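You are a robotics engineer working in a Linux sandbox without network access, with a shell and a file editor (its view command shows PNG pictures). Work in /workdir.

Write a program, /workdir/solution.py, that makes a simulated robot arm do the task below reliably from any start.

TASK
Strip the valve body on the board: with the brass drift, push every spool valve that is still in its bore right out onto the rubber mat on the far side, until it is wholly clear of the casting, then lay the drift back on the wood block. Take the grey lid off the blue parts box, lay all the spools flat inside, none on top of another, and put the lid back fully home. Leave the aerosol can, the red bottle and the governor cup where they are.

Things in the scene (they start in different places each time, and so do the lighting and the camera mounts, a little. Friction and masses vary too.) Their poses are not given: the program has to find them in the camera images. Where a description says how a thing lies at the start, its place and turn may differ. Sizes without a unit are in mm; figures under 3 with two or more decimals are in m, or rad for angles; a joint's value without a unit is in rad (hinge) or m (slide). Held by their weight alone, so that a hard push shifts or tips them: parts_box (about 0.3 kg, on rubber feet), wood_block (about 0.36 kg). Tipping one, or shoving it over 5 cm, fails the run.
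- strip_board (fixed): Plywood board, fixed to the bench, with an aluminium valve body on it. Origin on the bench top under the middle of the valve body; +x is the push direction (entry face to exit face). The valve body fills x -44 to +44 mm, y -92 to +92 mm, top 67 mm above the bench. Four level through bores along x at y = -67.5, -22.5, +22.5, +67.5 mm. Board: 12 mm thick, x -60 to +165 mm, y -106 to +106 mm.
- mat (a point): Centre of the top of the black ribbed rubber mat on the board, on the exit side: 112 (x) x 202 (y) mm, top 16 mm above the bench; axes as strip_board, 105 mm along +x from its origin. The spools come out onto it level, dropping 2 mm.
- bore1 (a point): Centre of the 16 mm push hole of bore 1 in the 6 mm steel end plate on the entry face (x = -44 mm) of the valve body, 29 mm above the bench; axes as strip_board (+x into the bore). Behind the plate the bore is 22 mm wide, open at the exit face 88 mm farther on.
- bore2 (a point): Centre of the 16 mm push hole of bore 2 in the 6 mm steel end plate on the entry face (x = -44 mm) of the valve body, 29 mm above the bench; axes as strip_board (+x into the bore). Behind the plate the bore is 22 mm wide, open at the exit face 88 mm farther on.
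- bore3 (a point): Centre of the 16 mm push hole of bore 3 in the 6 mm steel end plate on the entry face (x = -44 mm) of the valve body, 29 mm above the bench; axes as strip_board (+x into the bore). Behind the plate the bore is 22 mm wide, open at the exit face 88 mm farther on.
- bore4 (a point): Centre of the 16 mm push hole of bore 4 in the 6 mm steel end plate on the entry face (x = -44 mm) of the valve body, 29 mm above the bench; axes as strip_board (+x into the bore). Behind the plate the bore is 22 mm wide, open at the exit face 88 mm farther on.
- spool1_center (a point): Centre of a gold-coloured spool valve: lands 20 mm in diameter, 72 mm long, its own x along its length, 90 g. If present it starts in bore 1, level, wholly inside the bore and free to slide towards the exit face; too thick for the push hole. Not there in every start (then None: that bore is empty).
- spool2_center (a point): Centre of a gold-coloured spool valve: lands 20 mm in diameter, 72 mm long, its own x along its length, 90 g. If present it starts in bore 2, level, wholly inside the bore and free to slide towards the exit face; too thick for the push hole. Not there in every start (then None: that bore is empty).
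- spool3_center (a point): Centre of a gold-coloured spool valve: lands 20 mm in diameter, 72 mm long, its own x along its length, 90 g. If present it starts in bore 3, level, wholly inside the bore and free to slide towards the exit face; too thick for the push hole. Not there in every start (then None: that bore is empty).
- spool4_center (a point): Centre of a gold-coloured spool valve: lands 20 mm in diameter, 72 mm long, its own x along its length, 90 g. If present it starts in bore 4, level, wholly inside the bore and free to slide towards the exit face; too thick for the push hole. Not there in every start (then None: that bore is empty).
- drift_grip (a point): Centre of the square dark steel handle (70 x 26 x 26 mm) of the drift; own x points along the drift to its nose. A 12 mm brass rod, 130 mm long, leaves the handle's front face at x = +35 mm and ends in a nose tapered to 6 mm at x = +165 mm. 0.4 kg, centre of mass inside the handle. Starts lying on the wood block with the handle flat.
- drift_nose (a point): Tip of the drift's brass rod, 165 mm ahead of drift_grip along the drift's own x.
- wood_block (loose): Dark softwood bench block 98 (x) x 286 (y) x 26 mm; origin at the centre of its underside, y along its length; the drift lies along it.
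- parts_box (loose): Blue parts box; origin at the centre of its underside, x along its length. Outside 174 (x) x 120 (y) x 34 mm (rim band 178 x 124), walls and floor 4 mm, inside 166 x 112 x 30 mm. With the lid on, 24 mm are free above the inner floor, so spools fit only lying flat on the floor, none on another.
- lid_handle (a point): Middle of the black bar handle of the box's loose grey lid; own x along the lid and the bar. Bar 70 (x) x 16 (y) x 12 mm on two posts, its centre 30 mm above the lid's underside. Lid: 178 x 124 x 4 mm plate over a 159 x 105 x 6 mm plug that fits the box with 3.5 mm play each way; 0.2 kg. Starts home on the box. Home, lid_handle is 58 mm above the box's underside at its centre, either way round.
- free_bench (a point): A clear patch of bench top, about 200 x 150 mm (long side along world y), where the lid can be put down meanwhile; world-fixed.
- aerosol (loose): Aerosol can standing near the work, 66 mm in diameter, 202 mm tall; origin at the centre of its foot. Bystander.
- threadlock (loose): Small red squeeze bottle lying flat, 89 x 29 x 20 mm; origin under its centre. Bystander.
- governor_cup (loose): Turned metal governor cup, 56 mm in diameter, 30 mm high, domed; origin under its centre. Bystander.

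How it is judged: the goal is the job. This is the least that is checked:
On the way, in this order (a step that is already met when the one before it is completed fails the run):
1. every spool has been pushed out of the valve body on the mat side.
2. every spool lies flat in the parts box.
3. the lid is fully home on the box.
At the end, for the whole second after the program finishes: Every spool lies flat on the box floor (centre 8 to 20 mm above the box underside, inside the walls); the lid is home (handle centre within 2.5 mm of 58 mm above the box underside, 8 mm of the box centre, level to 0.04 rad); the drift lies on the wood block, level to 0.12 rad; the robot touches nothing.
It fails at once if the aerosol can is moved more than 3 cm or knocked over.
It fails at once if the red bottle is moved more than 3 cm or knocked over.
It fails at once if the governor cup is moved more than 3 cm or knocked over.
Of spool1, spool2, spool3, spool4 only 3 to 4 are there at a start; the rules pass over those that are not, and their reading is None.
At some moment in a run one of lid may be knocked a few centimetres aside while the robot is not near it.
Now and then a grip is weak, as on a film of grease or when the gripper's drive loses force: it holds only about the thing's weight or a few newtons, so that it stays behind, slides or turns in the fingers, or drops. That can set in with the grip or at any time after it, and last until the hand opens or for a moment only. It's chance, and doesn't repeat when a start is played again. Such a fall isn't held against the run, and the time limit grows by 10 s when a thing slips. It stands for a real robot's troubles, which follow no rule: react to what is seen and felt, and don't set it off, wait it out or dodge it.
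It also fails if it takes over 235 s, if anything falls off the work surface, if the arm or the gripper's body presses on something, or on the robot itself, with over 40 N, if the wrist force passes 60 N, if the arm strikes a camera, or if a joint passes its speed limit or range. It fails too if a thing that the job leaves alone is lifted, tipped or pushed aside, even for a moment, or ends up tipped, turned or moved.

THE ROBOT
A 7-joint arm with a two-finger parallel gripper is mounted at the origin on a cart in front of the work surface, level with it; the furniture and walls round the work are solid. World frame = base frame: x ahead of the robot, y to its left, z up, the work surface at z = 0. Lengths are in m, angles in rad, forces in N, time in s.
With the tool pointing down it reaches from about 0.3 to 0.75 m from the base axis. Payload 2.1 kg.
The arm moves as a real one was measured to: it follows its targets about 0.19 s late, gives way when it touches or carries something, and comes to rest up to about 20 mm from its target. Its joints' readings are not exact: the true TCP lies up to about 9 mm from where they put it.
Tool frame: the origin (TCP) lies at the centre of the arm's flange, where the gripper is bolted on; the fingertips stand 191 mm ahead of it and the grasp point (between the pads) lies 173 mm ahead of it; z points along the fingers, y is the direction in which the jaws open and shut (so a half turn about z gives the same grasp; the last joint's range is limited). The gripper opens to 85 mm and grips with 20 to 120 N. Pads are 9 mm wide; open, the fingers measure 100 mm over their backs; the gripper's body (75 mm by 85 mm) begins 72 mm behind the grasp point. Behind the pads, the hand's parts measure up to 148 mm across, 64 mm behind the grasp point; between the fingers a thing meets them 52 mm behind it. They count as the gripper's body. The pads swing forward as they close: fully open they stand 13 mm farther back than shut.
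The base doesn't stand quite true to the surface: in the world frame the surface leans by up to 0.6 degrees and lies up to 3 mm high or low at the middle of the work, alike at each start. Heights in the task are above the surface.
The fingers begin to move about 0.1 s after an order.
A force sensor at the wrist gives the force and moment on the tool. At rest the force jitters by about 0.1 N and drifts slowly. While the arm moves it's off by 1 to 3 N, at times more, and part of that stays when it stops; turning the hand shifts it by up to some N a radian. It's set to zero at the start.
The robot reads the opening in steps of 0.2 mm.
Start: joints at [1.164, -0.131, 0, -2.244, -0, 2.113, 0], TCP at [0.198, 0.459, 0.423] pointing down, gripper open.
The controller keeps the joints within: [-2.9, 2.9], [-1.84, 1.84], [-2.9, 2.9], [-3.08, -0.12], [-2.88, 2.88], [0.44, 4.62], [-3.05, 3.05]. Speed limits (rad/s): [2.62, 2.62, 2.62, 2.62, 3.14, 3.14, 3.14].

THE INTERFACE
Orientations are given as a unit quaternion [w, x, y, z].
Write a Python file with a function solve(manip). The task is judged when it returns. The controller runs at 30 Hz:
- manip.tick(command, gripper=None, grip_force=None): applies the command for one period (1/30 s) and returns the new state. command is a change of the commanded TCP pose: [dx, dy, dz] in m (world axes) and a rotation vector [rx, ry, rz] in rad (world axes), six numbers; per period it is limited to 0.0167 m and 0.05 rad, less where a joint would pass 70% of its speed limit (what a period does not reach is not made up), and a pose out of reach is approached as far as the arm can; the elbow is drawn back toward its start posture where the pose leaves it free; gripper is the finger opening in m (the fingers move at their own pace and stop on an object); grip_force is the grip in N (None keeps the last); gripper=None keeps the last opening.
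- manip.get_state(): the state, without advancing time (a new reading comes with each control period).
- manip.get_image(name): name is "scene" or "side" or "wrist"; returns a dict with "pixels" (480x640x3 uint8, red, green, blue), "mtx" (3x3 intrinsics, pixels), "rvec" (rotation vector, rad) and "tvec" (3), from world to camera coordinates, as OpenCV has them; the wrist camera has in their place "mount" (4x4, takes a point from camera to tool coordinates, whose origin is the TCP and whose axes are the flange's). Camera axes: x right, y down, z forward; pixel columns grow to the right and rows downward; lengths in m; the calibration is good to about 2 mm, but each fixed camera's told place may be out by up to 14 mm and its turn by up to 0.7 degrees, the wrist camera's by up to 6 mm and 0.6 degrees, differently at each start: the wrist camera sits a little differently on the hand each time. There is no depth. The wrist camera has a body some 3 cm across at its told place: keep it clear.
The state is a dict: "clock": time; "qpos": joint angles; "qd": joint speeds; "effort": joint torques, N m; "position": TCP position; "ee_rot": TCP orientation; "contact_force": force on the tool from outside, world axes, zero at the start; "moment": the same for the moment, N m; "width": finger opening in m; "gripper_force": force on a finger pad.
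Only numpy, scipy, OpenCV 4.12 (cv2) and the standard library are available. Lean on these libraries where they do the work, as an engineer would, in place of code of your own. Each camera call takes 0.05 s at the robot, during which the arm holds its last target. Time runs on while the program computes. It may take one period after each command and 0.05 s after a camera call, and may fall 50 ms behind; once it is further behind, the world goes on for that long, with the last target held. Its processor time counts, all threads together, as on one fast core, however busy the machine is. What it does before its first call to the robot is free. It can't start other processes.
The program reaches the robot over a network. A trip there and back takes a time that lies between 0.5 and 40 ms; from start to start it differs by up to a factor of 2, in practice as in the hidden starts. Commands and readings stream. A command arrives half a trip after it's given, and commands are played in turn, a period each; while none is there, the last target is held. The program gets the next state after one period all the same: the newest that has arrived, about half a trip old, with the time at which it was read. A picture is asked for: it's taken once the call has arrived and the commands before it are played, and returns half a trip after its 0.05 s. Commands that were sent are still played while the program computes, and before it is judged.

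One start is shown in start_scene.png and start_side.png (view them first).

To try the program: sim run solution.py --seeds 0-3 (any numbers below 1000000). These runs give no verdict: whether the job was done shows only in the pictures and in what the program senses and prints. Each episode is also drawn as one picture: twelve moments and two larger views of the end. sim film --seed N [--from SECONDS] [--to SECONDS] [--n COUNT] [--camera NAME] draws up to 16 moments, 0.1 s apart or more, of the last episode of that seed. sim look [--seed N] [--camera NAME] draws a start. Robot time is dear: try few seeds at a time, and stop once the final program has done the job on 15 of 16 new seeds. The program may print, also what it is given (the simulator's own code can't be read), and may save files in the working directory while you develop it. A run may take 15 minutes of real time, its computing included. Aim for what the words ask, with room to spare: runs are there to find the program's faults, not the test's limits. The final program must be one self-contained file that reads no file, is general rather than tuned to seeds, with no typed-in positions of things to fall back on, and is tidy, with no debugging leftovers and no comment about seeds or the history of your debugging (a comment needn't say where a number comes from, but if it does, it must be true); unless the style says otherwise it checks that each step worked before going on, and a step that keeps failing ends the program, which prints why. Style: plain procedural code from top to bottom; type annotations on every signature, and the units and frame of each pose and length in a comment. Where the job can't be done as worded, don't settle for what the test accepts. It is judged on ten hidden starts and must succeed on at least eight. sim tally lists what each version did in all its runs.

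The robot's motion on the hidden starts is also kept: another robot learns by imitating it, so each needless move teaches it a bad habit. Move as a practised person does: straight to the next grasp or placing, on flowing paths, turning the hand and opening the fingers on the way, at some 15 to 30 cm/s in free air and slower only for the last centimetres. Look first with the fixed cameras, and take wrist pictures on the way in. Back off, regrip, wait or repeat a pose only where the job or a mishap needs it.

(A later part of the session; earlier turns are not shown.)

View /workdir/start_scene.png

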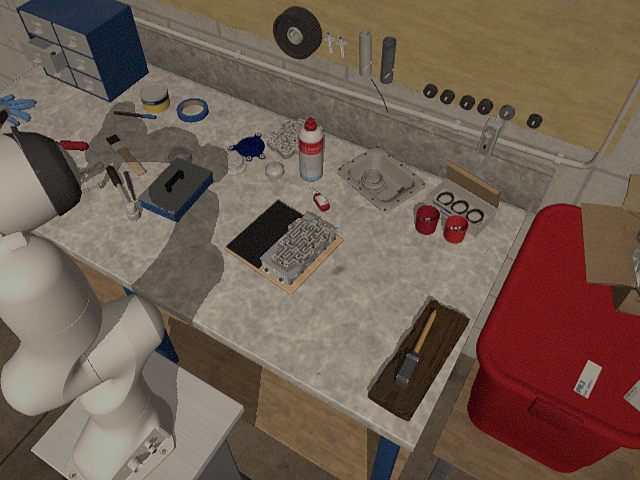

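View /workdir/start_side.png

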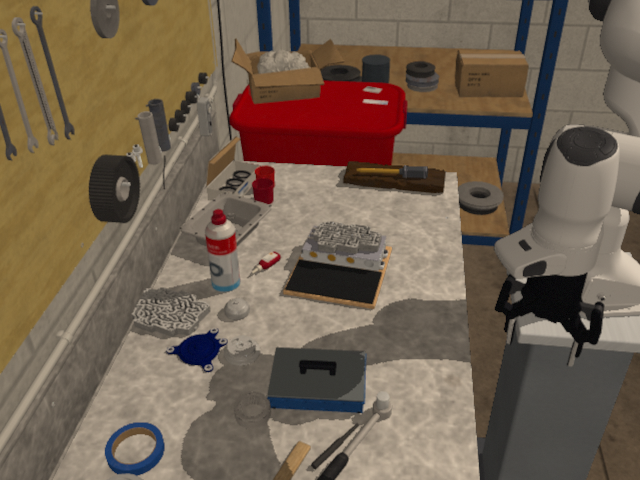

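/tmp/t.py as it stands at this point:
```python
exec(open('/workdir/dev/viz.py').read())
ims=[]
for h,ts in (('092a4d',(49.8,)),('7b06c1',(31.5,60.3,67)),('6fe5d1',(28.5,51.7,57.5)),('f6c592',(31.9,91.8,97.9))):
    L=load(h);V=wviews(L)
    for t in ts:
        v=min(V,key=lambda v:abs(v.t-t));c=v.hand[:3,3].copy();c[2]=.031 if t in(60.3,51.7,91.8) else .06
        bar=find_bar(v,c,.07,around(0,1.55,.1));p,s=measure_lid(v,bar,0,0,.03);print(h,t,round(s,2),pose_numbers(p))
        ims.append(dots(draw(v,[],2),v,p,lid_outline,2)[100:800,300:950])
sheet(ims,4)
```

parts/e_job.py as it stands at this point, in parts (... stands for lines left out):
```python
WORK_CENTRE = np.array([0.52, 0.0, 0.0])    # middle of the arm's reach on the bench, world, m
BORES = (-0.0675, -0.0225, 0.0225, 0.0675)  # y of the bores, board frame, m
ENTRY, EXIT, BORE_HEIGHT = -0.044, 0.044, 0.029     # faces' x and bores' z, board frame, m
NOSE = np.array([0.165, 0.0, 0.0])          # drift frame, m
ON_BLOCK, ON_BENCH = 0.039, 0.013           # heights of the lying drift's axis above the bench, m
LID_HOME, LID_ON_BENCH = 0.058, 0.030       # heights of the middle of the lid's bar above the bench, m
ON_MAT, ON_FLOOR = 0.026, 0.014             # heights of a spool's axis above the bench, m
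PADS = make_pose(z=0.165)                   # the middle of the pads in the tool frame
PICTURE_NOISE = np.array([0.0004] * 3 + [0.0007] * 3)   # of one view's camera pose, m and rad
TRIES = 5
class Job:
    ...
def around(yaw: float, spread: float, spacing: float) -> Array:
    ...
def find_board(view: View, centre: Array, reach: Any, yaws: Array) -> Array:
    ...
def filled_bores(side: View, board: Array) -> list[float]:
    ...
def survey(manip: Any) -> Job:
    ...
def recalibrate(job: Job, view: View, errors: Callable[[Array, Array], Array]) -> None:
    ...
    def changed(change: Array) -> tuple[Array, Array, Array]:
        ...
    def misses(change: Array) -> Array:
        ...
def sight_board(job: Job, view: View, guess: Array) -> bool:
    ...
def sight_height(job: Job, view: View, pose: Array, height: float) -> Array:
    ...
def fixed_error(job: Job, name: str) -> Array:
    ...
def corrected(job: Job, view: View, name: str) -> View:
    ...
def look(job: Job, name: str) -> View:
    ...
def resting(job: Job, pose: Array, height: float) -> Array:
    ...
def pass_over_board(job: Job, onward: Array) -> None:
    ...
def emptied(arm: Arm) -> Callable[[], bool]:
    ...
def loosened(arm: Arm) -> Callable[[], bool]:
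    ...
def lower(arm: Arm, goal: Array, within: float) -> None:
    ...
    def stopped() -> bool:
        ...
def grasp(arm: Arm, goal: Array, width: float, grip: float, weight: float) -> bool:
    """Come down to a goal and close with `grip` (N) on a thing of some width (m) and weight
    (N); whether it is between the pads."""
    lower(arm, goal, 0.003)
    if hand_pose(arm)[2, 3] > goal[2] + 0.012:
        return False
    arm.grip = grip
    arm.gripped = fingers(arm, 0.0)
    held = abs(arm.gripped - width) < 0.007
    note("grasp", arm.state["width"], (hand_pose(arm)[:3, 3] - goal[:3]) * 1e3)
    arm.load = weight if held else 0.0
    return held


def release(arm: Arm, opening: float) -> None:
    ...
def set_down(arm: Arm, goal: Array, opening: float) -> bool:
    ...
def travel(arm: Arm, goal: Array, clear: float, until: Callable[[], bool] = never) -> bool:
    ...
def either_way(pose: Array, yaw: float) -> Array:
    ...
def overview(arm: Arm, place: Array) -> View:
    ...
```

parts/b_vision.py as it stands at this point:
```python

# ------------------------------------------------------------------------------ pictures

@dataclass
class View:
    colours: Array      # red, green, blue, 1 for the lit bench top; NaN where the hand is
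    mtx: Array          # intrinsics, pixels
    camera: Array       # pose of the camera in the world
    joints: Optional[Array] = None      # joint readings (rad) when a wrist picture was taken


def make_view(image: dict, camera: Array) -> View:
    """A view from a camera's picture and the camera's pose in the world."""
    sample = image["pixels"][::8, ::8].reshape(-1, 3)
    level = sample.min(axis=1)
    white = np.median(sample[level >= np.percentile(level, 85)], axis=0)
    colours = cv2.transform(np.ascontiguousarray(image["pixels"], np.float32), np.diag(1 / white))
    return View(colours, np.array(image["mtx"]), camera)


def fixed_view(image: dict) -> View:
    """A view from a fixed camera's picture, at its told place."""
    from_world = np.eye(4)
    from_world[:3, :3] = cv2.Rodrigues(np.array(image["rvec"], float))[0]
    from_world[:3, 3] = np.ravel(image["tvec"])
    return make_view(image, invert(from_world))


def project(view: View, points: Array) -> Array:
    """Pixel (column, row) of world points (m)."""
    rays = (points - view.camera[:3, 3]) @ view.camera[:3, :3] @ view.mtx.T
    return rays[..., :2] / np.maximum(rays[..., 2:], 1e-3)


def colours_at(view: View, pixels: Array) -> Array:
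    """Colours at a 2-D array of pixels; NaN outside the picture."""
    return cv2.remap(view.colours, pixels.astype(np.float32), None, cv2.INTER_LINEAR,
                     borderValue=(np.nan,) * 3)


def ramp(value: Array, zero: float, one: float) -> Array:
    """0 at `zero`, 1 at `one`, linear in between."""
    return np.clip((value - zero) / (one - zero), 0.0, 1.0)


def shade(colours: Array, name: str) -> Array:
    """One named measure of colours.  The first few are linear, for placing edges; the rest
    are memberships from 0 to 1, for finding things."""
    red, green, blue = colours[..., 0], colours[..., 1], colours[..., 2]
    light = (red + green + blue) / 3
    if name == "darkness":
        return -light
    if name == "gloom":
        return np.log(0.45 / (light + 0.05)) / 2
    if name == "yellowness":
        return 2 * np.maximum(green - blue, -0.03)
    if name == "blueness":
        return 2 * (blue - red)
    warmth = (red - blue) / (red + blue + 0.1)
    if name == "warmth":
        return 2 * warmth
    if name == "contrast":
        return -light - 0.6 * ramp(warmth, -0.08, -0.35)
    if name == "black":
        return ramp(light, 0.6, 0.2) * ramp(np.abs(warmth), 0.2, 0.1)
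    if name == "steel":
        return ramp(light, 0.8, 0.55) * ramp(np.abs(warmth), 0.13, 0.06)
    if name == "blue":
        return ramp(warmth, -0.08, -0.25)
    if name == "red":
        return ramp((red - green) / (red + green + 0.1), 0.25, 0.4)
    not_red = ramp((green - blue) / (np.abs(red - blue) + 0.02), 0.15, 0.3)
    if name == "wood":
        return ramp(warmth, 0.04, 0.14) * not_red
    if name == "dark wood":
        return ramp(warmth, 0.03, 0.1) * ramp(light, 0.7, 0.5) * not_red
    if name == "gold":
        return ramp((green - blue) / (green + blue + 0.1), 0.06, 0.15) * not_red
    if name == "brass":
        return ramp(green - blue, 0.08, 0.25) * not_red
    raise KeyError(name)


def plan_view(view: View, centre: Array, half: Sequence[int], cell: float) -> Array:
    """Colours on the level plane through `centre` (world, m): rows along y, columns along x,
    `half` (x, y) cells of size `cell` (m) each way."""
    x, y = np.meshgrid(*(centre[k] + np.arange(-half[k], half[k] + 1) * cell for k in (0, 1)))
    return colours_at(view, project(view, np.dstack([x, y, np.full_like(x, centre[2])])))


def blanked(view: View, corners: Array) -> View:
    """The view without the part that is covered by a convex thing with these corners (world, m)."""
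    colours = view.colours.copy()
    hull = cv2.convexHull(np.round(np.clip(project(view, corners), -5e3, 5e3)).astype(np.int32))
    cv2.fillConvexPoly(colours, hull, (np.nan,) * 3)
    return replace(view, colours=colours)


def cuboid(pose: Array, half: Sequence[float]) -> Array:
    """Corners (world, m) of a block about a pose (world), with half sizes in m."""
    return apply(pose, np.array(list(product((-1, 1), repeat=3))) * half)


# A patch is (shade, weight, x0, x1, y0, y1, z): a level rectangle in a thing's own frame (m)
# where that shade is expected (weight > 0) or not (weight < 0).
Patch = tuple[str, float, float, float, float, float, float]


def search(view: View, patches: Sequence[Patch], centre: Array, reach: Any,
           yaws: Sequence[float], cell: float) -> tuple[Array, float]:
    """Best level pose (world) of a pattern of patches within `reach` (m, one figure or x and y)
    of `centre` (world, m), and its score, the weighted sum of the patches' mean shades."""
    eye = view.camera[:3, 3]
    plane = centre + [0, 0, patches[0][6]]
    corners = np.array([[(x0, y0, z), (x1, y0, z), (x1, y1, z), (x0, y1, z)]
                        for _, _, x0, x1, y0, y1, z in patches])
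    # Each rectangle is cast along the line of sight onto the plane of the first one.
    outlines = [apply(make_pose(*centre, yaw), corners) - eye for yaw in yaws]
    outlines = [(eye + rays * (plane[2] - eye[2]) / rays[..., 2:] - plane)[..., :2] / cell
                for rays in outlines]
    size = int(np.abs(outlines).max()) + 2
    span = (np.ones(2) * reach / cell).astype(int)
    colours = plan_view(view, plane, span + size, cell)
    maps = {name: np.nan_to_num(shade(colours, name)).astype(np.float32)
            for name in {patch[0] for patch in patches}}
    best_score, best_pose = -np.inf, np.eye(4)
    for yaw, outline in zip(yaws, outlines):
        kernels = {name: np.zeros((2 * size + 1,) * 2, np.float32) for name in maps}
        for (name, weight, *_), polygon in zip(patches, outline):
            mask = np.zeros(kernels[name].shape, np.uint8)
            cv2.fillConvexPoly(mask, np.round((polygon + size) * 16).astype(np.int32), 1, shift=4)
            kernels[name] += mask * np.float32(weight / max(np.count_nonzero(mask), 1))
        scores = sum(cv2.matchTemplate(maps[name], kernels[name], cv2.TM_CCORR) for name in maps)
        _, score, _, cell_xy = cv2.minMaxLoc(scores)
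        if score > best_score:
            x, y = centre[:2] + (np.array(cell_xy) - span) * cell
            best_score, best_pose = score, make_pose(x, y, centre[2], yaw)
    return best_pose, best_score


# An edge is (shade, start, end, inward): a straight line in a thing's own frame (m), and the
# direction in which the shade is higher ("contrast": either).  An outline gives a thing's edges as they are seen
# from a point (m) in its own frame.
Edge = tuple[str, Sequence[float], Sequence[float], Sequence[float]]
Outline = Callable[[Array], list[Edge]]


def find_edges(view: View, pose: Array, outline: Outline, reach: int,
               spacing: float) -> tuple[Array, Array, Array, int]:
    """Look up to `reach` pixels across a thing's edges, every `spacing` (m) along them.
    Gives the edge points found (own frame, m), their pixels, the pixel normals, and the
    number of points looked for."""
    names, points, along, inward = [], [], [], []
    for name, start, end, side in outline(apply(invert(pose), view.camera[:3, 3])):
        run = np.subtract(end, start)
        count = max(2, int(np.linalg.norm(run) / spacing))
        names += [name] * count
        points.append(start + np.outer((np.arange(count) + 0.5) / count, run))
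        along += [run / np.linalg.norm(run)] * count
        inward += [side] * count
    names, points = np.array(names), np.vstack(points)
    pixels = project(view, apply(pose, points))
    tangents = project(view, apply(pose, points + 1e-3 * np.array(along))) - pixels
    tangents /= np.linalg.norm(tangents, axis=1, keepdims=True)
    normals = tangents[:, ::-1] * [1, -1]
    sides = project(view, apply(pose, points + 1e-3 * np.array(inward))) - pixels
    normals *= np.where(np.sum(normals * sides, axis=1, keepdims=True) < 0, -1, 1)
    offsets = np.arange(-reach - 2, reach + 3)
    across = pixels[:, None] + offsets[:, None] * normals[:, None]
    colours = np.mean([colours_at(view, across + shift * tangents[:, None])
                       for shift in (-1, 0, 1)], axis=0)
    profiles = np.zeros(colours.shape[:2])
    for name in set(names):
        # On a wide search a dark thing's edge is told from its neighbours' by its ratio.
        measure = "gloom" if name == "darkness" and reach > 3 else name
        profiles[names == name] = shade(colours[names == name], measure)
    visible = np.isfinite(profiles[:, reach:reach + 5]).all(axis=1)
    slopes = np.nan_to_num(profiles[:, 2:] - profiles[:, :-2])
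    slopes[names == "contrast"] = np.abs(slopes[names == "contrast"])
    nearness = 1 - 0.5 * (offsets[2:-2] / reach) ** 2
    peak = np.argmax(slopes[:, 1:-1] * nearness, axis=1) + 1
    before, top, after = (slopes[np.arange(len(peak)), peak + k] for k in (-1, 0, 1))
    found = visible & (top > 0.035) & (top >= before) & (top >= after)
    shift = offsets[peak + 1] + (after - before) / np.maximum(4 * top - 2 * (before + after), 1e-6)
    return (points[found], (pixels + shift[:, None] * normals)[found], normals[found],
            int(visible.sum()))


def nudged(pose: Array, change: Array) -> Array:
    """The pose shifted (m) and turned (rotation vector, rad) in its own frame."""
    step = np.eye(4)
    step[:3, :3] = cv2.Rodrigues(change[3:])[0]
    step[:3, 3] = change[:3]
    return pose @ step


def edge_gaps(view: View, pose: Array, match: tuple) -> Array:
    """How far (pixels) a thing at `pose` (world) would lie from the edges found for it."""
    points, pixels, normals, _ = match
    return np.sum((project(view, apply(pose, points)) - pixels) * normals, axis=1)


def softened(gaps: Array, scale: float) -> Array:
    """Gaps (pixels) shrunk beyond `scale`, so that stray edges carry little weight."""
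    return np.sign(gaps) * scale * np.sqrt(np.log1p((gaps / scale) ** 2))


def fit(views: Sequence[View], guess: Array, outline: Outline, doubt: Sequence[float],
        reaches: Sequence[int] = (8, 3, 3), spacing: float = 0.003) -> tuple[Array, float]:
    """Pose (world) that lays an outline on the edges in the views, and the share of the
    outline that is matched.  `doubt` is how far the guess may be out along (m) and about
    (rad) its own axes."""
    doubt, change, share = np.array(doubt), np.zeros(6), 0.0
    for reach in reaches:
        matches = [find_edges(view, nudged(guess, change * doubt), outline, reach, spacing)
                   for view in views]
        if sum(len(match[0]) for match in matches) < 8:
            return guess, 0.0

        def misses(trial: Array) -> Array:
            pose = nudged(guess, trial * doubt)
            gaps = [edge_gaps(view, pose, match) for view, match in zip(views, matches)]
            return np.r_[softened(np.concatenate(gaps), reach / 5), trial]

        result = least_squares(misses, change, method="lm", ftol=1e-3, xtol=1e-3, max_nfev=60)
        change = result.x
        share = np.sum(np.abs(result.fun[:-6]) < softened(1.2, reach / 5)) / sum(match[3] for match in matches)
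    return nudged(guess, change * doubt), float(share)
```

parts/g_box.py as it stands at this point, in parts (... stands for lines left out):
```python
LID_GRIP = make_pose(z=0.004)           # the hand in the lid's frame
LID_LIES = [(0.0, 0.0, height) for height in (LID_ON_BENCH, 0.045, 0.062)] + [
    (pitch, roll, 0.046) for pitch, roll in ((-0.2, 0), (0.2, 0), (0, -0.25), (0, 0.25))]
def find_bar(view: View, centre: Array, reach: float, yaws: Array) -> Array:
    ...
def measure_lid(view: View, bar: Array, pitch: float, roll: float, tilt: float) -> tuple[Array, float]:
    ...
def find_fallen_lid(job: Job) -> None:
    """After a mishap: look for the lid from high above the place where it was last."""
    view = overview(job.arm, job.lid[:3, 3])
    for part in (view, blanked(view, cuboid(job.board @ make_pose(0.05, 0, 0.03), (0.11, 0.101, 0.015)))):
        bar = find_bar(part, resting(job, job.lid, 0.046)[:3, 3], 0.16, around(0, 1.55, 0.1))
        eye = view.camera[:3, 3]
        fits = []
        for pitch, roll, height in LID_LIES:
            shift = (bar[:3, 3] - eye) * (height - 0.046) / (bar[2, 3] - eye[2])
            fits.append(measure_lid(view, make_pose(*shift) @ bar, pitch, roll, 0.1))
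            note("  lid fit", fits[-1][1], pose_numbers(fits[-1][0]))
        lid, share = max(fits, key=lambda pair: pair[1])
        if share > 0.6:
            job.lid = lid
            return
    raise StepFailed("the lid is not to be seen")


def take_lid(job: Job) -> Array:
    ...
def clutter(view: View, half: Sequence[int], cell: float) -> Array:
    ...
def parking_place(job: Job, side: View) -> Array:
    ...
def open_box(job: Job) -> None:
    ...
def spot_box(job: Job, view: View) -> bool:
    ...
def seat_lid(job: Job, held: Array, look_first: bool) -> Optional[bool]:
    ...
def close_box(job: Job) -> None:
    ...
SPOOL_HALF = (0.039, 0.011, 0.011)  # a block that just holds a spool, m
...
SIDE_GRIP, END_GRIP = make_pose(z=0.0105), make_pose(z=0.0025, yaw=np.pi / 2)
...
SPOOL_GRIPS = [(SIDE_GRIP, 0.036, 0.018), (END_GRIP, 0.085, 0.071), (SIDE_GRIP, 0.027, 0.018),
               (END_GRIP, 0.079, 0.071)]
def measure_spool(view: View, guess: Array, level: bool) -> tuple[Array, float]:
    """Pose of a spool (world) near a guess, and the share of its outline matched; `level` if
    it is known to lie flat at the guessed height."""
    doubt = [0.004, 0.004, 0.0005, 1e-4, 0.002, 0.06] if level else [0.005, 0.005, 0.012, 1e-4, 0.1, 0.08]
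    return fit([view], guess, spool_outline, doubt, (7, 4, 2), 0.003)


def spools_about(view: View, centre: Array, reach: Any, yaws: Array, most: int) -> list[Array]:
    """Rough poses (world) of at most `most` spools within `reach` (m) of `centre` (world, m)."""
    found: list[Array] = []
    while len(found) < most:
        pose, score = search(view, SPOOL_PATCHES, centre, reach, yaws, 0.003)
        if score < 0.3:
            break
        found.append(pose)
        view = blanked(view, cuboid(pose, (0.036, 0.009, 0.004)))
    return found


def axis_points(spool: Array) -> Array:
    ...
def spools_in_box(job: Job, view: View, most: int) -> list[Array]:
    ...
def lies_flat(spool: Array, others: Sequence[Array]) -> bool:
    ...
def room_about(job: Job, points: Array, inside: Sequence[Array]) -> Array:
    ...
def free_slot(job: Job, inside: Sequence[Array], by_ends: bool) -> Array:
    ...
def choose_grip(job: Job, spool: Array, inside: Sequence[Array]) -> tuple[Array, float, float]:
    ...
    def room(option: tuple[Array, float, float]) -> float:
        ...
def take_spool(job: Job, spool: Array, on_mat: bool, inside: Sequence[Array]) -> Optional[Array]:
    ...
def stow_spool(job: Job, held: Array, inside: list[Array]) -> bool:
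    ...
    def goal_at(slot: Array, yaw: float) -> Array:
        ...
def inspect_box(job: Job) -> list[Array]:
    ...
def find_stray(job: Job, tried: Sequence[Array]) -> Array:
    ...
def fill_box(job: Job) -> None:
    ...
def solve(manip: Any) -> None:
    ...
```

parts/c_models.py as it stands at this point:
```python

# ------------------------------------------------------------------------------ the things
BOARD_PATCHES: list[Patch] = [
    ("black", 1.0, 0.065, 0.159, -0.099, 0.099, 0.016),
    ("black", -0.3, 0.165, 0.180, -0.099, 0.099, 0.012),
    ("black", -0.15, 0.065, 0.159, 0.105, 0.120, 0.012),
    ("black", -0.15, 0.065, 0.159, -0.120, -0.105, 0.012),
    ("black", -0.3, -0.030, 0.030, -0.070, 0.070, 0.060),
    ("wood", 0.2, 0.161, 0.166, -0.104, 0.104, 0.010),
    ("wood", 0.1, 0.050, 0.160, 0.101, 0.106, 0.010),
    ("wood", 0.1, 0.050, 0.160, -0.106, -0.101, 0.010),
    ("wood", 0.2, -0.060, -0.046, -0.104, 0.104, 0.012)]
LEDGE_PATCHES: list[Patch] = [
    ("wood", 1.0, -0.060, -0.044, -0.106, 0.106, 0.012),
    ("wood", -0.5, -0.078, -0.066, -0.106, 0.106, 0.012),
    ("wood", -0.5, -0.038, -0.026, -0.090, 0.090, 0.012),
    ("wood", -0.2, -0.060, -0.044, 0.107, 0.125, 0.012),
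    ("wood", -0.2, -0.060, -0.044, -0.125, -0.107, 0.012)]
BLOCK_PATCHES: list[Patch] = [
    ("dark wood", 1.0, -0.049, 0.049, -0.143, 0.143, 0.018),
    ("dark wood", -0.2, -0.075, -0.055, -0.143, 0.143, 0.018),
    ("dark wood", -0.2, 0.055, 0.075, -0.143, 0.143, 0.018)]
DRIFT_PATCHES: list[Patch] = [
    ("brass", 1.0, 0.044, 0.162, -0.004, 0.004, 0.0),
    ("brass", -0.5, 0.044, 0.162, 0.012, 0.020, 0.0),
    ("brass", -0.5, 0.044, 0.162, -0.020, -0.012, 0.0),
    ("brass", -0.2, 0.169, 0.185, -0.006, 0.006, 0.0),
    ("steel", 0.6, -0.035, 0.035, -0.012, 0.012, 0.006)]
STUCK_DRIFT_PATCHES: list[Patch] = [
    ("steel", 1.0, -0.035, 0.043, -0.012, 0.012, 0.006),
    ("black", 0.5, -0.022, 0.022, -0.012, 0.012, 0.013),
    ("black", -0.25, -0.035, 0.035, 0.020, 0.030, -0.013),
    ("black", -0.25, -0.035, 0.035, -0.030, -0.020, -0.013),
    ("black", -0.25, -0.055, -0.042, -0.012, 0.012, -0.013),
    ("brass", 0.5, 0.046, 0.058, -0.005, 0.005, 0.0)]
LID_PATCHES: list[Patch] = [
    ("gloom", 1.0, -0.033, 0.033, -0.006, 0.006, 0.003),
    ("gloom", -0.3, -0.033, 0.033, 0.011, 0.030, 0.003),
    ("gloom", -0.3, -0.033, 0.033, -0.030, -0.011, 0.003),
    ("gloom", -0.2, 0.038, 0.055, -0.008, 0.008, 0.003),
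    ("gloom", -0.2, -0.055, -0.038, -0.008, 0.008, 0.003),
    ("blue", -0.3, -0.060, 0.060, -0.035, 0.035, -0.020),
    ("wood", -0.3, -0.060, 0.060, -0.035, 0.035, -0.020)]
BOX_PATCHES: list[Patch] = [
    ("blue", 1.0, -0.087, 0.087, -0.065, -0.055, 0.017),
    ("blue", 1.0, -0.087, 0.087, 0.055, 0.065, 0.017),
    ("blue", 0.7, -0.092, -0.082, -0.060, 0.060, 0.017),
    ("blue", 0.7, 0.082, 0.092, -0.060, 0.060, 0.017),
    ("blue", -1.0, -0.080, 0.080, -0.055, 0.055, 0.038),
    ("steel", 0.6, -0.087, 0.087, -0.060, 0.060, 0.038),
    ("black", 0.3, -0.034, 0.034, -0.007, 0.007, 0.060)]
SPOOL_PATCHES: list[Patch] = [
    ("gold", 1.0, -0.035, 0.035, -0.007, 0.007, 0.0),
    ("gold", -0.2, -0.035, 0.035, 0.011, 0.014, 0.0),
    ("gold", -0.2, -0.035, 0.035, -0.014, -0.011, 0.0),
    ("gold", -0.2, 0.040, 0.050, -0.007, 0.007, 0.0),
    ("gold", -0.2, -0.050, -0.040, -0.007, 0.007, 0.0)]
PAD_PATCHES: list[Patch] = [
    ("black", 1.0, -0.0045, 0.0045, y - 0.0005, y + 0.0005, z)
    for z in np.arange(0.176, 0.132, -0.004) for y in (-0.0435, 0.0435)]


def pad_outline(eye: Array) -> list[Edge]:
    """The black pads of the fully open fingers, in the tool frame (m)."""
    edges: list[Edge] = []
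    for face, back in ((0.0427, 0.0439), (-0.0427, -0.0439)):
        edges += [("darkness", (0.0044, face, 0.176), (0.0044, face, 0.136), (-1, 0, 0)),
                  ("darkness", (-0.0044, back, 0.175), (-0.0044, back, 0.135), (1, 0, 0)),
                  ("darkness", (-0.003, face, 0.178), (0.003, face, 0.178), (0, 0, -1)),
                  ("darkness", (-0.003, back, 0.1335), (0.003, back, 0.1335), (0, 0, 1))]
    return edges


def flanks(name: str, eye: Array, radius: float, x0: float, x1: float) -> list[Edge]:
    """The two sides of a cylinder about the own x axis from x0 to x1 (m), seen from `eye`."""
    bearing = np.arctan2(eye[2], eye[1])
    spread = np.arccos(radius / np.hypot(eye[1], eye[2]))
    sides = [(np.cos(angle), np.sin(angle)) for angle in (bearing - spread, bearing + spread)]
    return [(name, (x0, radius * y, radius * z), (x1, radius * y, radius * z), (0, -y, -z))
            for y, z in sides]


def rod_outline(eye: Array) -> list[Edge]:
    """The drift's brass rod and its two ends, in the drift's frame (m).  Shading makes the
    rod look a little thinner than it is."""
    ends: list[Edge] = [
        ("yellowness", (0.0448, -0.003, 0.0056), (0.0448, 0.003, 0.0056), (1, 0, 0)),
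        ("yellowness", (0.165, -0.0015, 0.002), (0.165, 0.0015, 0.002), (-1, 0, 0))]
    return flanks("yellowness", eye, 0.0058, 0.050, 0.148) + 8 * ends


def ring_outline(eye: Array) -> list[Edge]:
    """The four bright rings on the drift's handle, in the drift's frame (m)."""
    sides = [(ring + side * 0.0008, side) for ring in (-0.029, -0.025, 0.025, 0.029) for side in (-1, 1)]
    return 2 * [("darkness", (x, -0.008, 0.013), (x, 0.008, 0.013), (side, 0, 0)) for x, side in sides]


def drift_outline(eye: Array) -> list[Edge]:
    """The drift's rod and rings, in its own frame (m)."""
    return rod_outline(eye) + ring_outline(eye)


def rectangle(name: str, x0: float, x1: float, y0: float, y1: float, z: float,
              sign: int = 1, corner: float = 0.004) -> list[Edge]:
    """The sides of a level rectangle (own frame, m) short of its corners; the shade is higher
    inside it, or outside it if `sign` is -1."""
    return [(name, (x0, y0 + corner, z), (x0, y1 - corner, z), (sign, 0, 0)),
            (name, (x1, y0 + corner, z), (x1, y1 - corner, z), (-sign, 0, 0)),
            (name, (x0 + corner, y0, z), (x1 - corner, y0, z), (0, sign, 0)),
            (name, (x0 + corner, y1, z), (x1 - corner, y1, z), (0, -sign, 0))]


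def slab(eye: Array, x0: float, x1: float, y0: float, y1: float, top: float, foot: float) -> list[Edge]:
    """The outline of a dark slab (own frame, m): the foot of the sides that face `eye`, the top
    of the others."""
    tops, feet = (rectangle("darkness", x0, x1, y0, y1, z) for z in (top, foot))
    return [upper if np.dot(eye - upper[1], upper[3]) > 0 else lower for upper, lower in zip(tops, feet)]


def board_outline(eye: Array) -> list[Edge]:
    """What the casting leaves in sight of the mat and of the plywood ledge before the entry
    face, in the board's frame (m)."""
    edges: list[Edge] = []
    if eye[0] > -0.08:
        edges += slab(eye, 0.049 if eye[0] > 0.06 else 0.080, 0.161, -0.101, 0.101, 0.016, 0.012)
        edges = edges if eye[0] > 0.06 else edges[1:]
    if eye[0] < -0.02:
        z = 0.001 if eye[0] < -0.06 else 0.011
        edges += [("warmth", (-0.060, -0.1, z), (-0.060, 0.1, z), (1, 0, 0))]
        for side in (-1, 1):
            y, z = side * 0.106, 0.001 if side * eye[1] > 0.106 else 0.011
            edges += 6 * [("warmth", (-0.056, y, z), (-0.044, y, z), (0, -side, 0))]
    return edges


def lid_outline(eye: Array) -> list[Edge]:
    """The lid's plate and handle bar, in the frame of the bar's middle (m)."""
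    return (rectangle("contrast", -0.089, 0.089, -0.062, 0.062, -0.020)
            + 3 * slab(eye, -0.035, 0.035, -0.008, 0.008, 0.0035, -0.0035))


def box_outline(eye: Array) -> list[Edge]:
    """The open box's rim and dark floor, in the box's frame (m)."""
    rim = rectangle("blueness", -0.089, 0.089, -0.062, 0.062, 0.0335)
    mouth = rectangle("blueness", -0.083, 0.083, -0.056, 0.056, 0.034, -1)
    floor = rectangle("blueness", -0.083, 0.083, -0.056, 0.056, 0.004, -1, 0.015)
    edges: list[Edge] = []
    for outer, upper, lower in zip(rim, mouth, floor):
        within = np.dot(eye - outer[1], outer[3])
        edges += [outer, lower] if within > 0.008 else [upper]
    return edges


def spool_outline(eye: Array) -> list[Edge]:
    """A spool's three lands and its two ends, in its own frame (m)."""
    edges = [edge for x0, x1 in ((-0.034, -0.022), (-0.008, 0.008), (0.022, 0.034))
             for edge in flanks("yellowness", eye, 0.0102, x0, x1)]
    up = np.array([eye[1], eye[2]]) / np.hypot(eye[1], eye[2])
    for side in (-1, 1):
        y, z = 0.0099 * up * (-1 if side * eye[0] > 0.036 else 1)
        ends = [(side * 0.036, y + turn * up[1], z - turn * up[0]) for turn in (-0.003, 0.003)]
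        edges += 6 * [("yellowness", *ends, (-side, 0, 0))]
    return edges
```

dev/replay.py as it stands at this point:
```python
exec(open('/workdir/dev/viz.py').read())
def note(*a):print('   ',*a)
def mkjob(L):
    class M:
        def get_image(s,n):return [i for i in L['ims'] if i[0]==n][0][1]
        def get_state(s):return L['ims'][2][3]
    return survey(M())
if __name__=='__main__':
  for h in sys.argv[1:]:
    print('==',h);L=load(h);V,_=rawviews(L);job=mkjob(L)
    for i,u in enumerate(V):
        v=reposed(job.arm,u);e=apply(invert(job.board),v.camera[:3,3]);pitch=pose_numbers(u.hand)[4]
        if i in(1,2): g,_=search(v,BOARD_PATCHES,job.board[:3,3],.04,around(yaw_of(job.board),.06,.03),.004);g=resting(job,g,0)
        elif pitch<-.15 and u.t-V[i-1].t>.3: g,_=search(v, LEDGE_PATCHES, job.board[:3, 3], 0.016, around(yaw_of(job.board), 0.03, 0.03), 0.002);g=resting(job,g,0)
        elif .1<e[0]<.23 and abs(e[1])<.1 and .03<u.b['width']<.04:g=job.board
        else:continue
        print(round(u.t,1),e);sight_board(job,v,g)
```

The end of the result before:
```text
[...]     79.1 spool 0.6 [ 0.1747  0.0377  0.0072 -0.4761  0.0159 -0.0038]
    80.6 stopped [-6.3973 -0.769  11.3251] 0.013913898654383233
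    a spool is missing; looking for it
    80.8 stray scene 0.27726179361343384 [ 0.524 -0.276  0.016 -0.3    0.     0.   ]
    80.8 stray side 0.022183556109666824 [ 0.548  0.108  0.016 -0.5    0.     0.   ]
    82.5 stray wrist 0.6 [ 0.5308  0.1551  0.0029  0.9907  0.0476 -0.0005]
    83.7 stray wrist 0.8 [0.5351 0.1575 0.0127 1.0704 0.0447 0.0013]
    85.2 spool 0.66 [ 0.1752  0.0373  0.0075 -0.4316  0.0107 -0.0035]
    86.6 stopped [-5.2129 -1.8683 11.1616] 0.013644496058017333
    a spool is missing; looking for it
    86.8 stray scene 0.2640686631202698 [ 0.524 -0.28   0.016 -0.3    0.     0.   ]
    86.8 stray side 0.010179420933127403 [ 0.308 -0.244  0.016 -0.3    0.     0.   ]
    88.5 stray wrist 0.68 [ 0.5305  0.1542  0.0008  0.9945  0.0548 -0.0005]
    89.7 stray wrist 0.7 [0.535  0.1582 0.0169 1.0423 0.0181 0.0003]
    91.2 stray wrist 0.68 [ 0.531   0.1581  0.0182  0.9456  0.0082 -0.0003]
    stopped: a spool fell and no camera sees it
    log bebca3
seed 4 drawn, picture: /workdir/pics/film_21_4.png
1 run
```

```bash
cd /workdir; export OPENBLAS_NUM_THREADS=1; cat > /tmp/t.py <<'E'
exec(open('/workdir/dev/viz.py').read())
L=load('bebca3');V=wviews(L)
sheet([draw(min(V,key=lambda v:abs(v.t-t)),[],1) for t in (9.8,11.7,16.8,46.8,51.2,61.9,78,79.1,82.5,83.7,85.2,91.2)],4)
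E
python3 /tmp/t.py
```

View /workdir/pics/m.png

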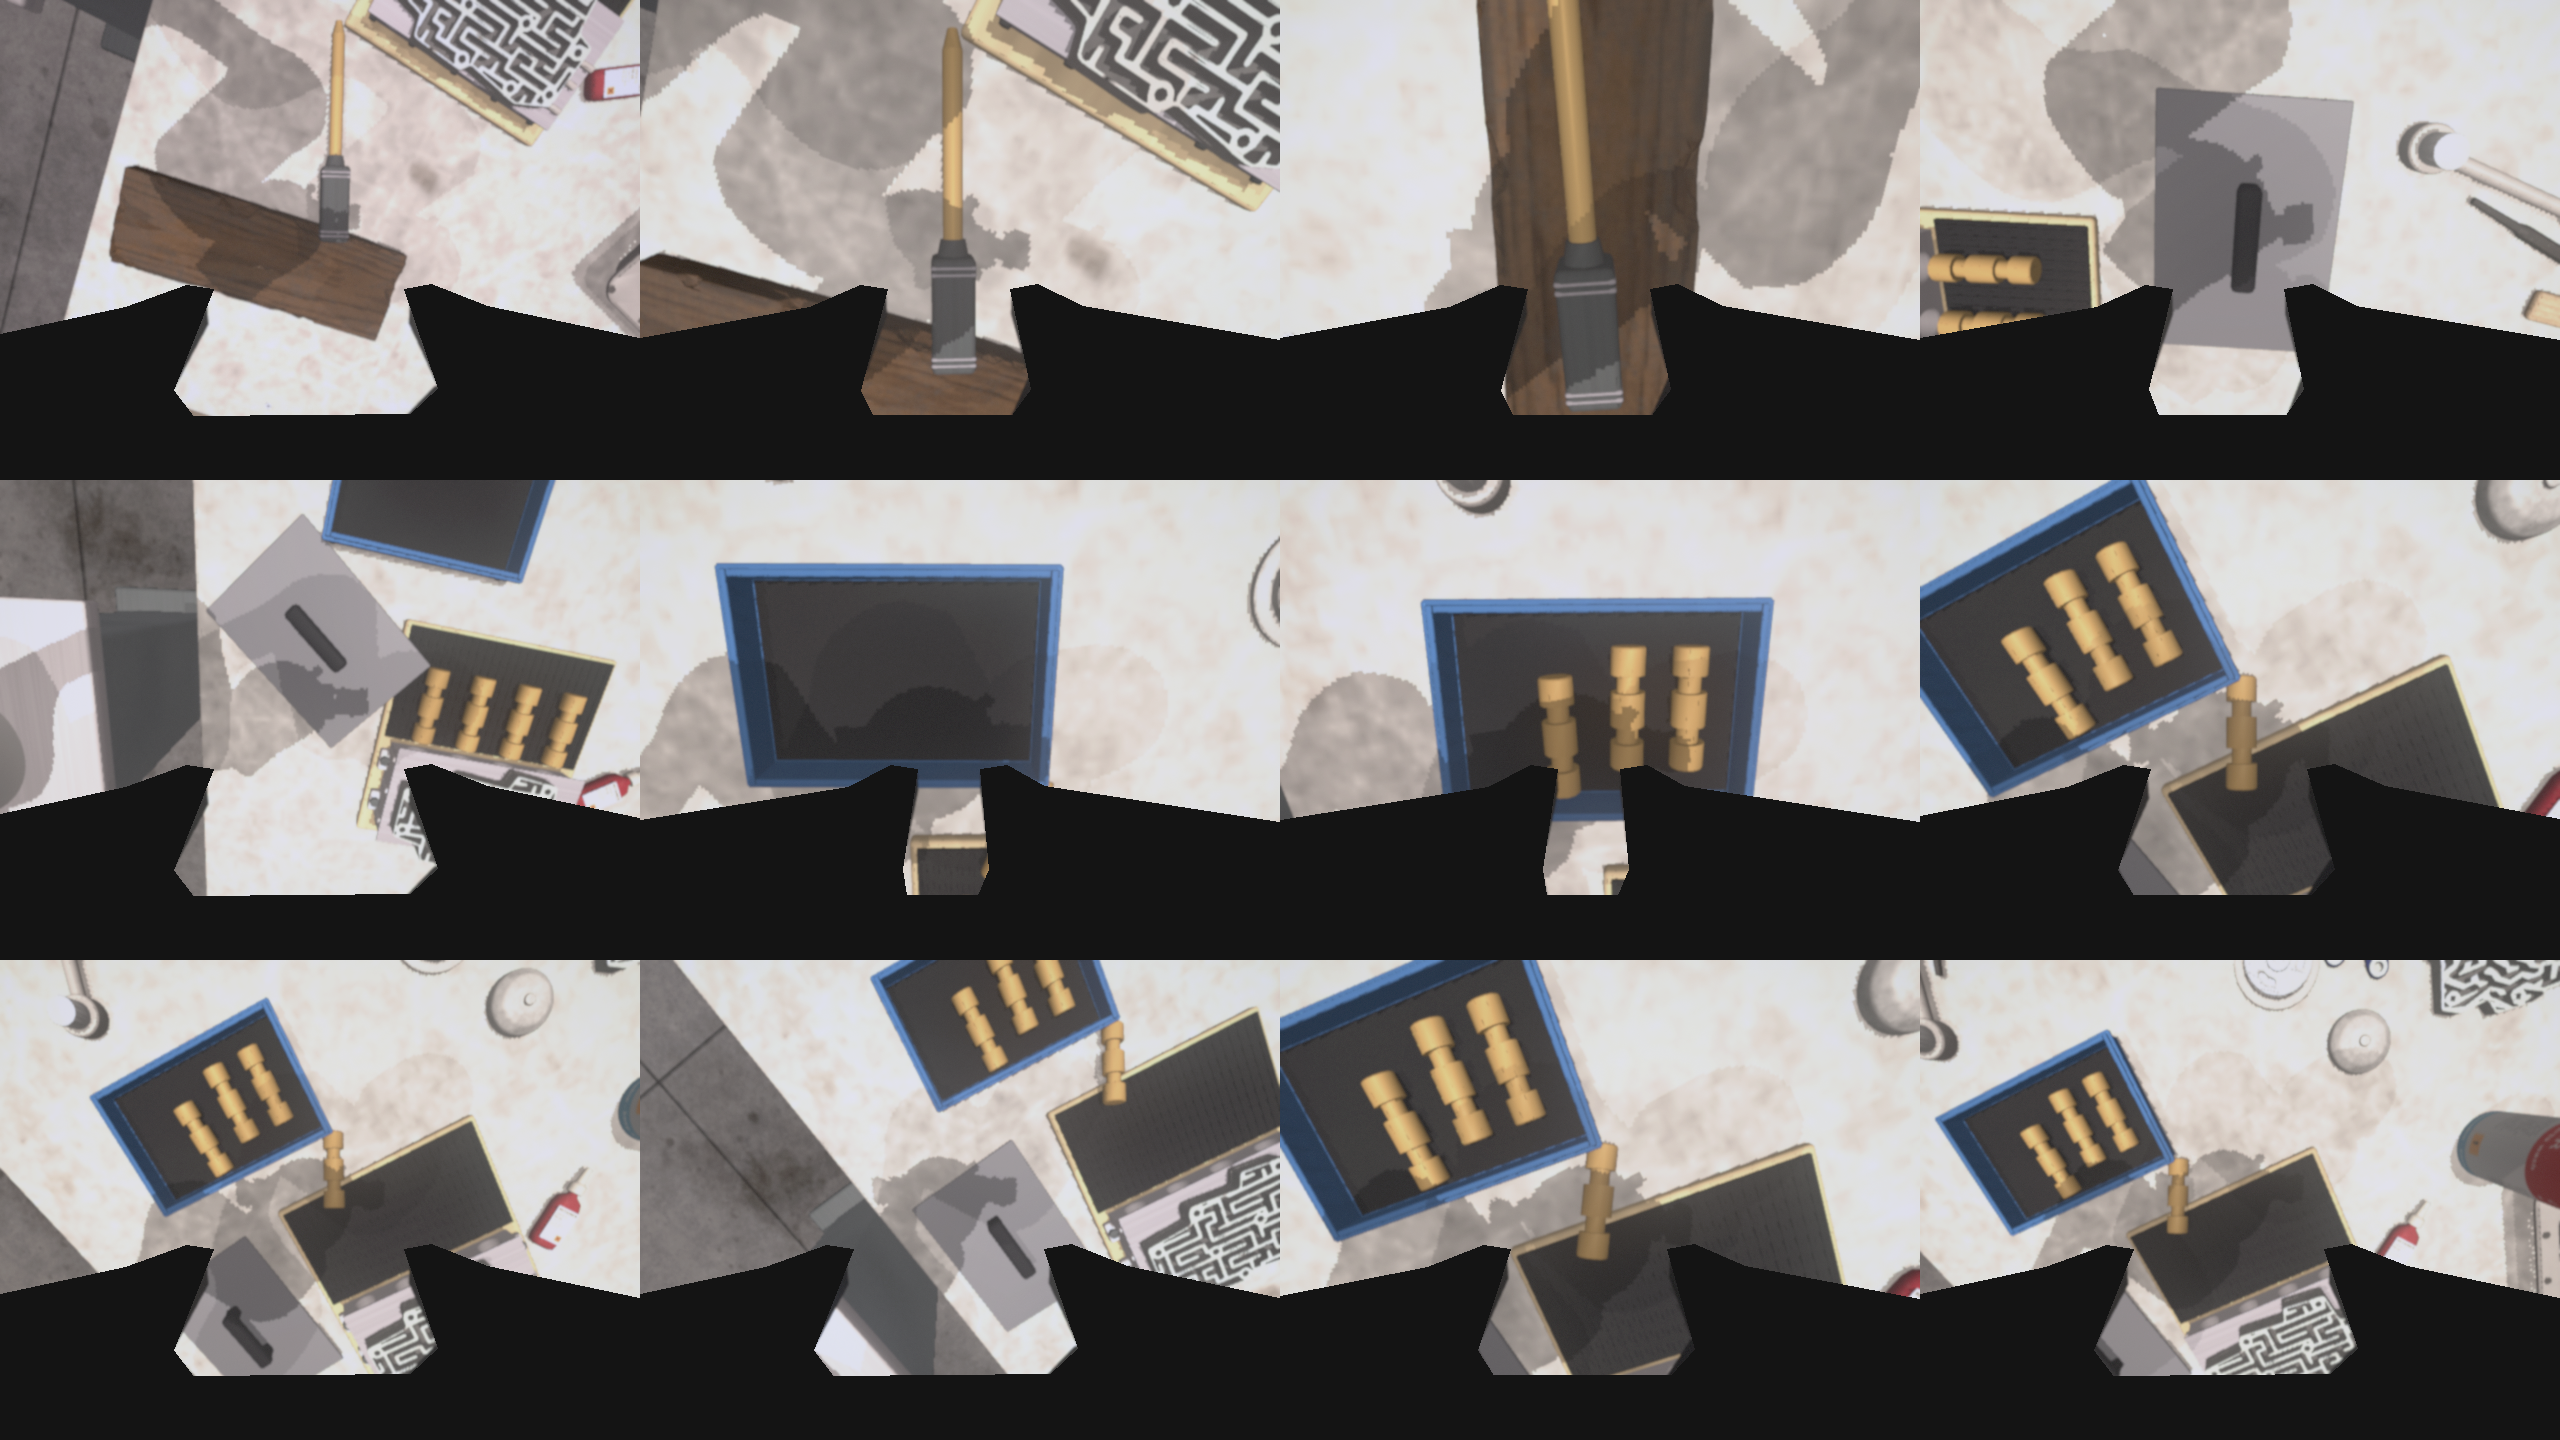

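```bash
cd /workdir; export OPENBLAS_NUM_THREADS=1; python3 - <<'E'
exec(open('dev/ed.py').read())
ed('e_job.py','goal[2] + 0.012','goal[2] + 0.019')
ed('b_vision.py','def cuboid(','''def along_sight(view: View, pose: Array, rise: float) -> Array:
    """The pose (world) slid along the line of sight until it is `rise` (m) higher."""
    ray = pose[:3, 3] - view.camera[:3, 3]
    return make_pose(*ray * rise / ray[2]) @ pose


def cuboid(''')
ed('g_box.py',('        eye = view.camera[:3, 3]\n        fits = []','        lid, share = max'),'''        fits = [measure_lid(view, along_sight(view, bar, height - 0.046), pitch, roll, 0.1)
                for pitch, roll, height in LID_LIES]
''',
'def spools_about','''def measure_fallen_spool(view: View, guess: Array) -> tuple[Array, float]:
    """As measure_spool, for one that may lean or lie on something higher than the guess (world)."""
    lies = ((-0.004, 0), (0.008, 0), (0.022, 0), (0.008, -0.3), (0.008, 0.3), (0.02, -0.55), (0.02, 0.55))
    fits = [measure_spool(view, along_sight(view, guess, rise) @ make_pose(pitch=pitch), False) for rise, pitch in lies]
    for f in fits: note("   spool fit", f[1], pose_numbers(f[0]))
    return max(fits, key=lambda pair: pair[1])


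def spools_about''')
ed('c_models.py','''    up = np.array([eye[1]''','''    up = np.array([eye[1]''')
E
cat > /tmp/t.py <<'E'
exec(open('/workdir/dev/replay.py').read().split("if __name__")[0])
L=load('bebca3');V=wviews(L);ims=[]
for t in (79.1,82.5,83.7,85.2):
    v=min(V,key=lambda v:abs(v.t-t));print(t)
    g=spools_about(v,np.array([.536,.16,.018]),.035,around(.9,1.5,.07),1)[0]
    p,s=measure_fallen_spool(v,g)
    c=(project(v,p[:3,3])*5).astype(int)
    ims.append(dots(draw(v,[(p,spool_outline)],5),v,p,spool_outline,5)[c[1]-400:c[1]+400,c[0]-250:c[0]+250])
sheet(ims,4)
E
python3 /tmp/t.py
```

View /workdir/pics/m.png

```text
79.1
       spool fit 0.68 [0.5301 0.1539 0.0102 0.9844 0.018  0.0004]
       spool fit 0.64 [0.5299 0.1539 0.0101 0.9857 0.0149 0.0003]
       spool fit 0.38 [ 0.5332  0.1601  0.0314  0.9853 -0.0052 -0.0001]
       spool fit 0.54 [ 0.5313  0.157   0.0256  0.9978 -0.2903 -0.0168]
       spool fit 0.7 [0.5304 0.1538 0.0109 0.9555 0.3269 0.0048]
       spool fit 0.64 [ 0.5324  0.1596  0.0398  1.01   -0.4686 -0.0342]
       spool fit 0.82 [0.5302 0.1539 0.0106 0.9549 0.5514 0.0078]
82.5
       spool fit 0.5 [ 0.5316  0.1573  0.0107  0.9946  0.0007 -0.    ]
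       spool fit 0.66 [ 0.5318  0.1577  0.0126  0.9924  0.0394 -0.0003]
       spool fit 0.64 [ 0.5323  0.159   0.018   0.9891  0.1058 -0.0011]
       spool fit 0.48 [ 0.5322  0.1596  0.0252  1.0135 -0.3031 -0.001 ]
       spool fit 0.68 [ 0.5305  0.1555  0.011   0.9835  0.2115 -0.0067]
       spool fit 0.6 [ 0.5348  0.1604  0.0404  0.947  -0.4534  0.0303]
       spool fit 0.5 [ 0.5345  0.1642  0.0367  0.9636  0.5451 -0.0242]
83.7
       spool fit 0.46 [0.5371 0.1573 0.0084 1.0898 0.     0.    ]
       spool fit 0.74 [ 0.5353  0.1579  0.013   1.0923 -0.0026 -0.    ]
       spool fit 0.54 [ 0.5327  0.1604  0.0254  1.0574 -0.0316  0.0004]
       spool fit 0.64 [ 0.5364  0.1578  0.0133  1.13   -0.2119 -0.0127]
       spool fit 0.76 [ 0.5368  0.1571  0.0087  0.9898  0.2479 -0.0244]
       spool fit 0.64 [ 0.5291  0.1605  0.0352  1.2637 -0.5632 -0.0973]
       spool fit 0.7 [ 0.5306  0.1615  0.0332  0.8979  0.6162 -0.1005]
85.2
       spool fit 0.56 [0.5297 0.1529 0.0068 0.944  0.0105 0.    ]
       spool fit 0.7 [0.5303 0.1542 0.0099 0.9857 0.024  0.0005]
       spool fit 0.38 [ 0.5331  0.1599  0.0283  0.989  -0.0135 -0.0003]
       spool fit 0.78 [ 0.5344  0.159   0.0297  0.9402 -0.223  -0.0001]
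       spool fit 0.66 [0.5339 0.1584 0.0225 0.9402 0.2869 0.    ]
       spool fit 0.5 [ 0.5333  0.1572  0.039   0.9354 -0.5286  0.0024]
       spool fit 0.68 [0.5309 0.1546 0.012  0.9468 0.5096 0.0034]
```

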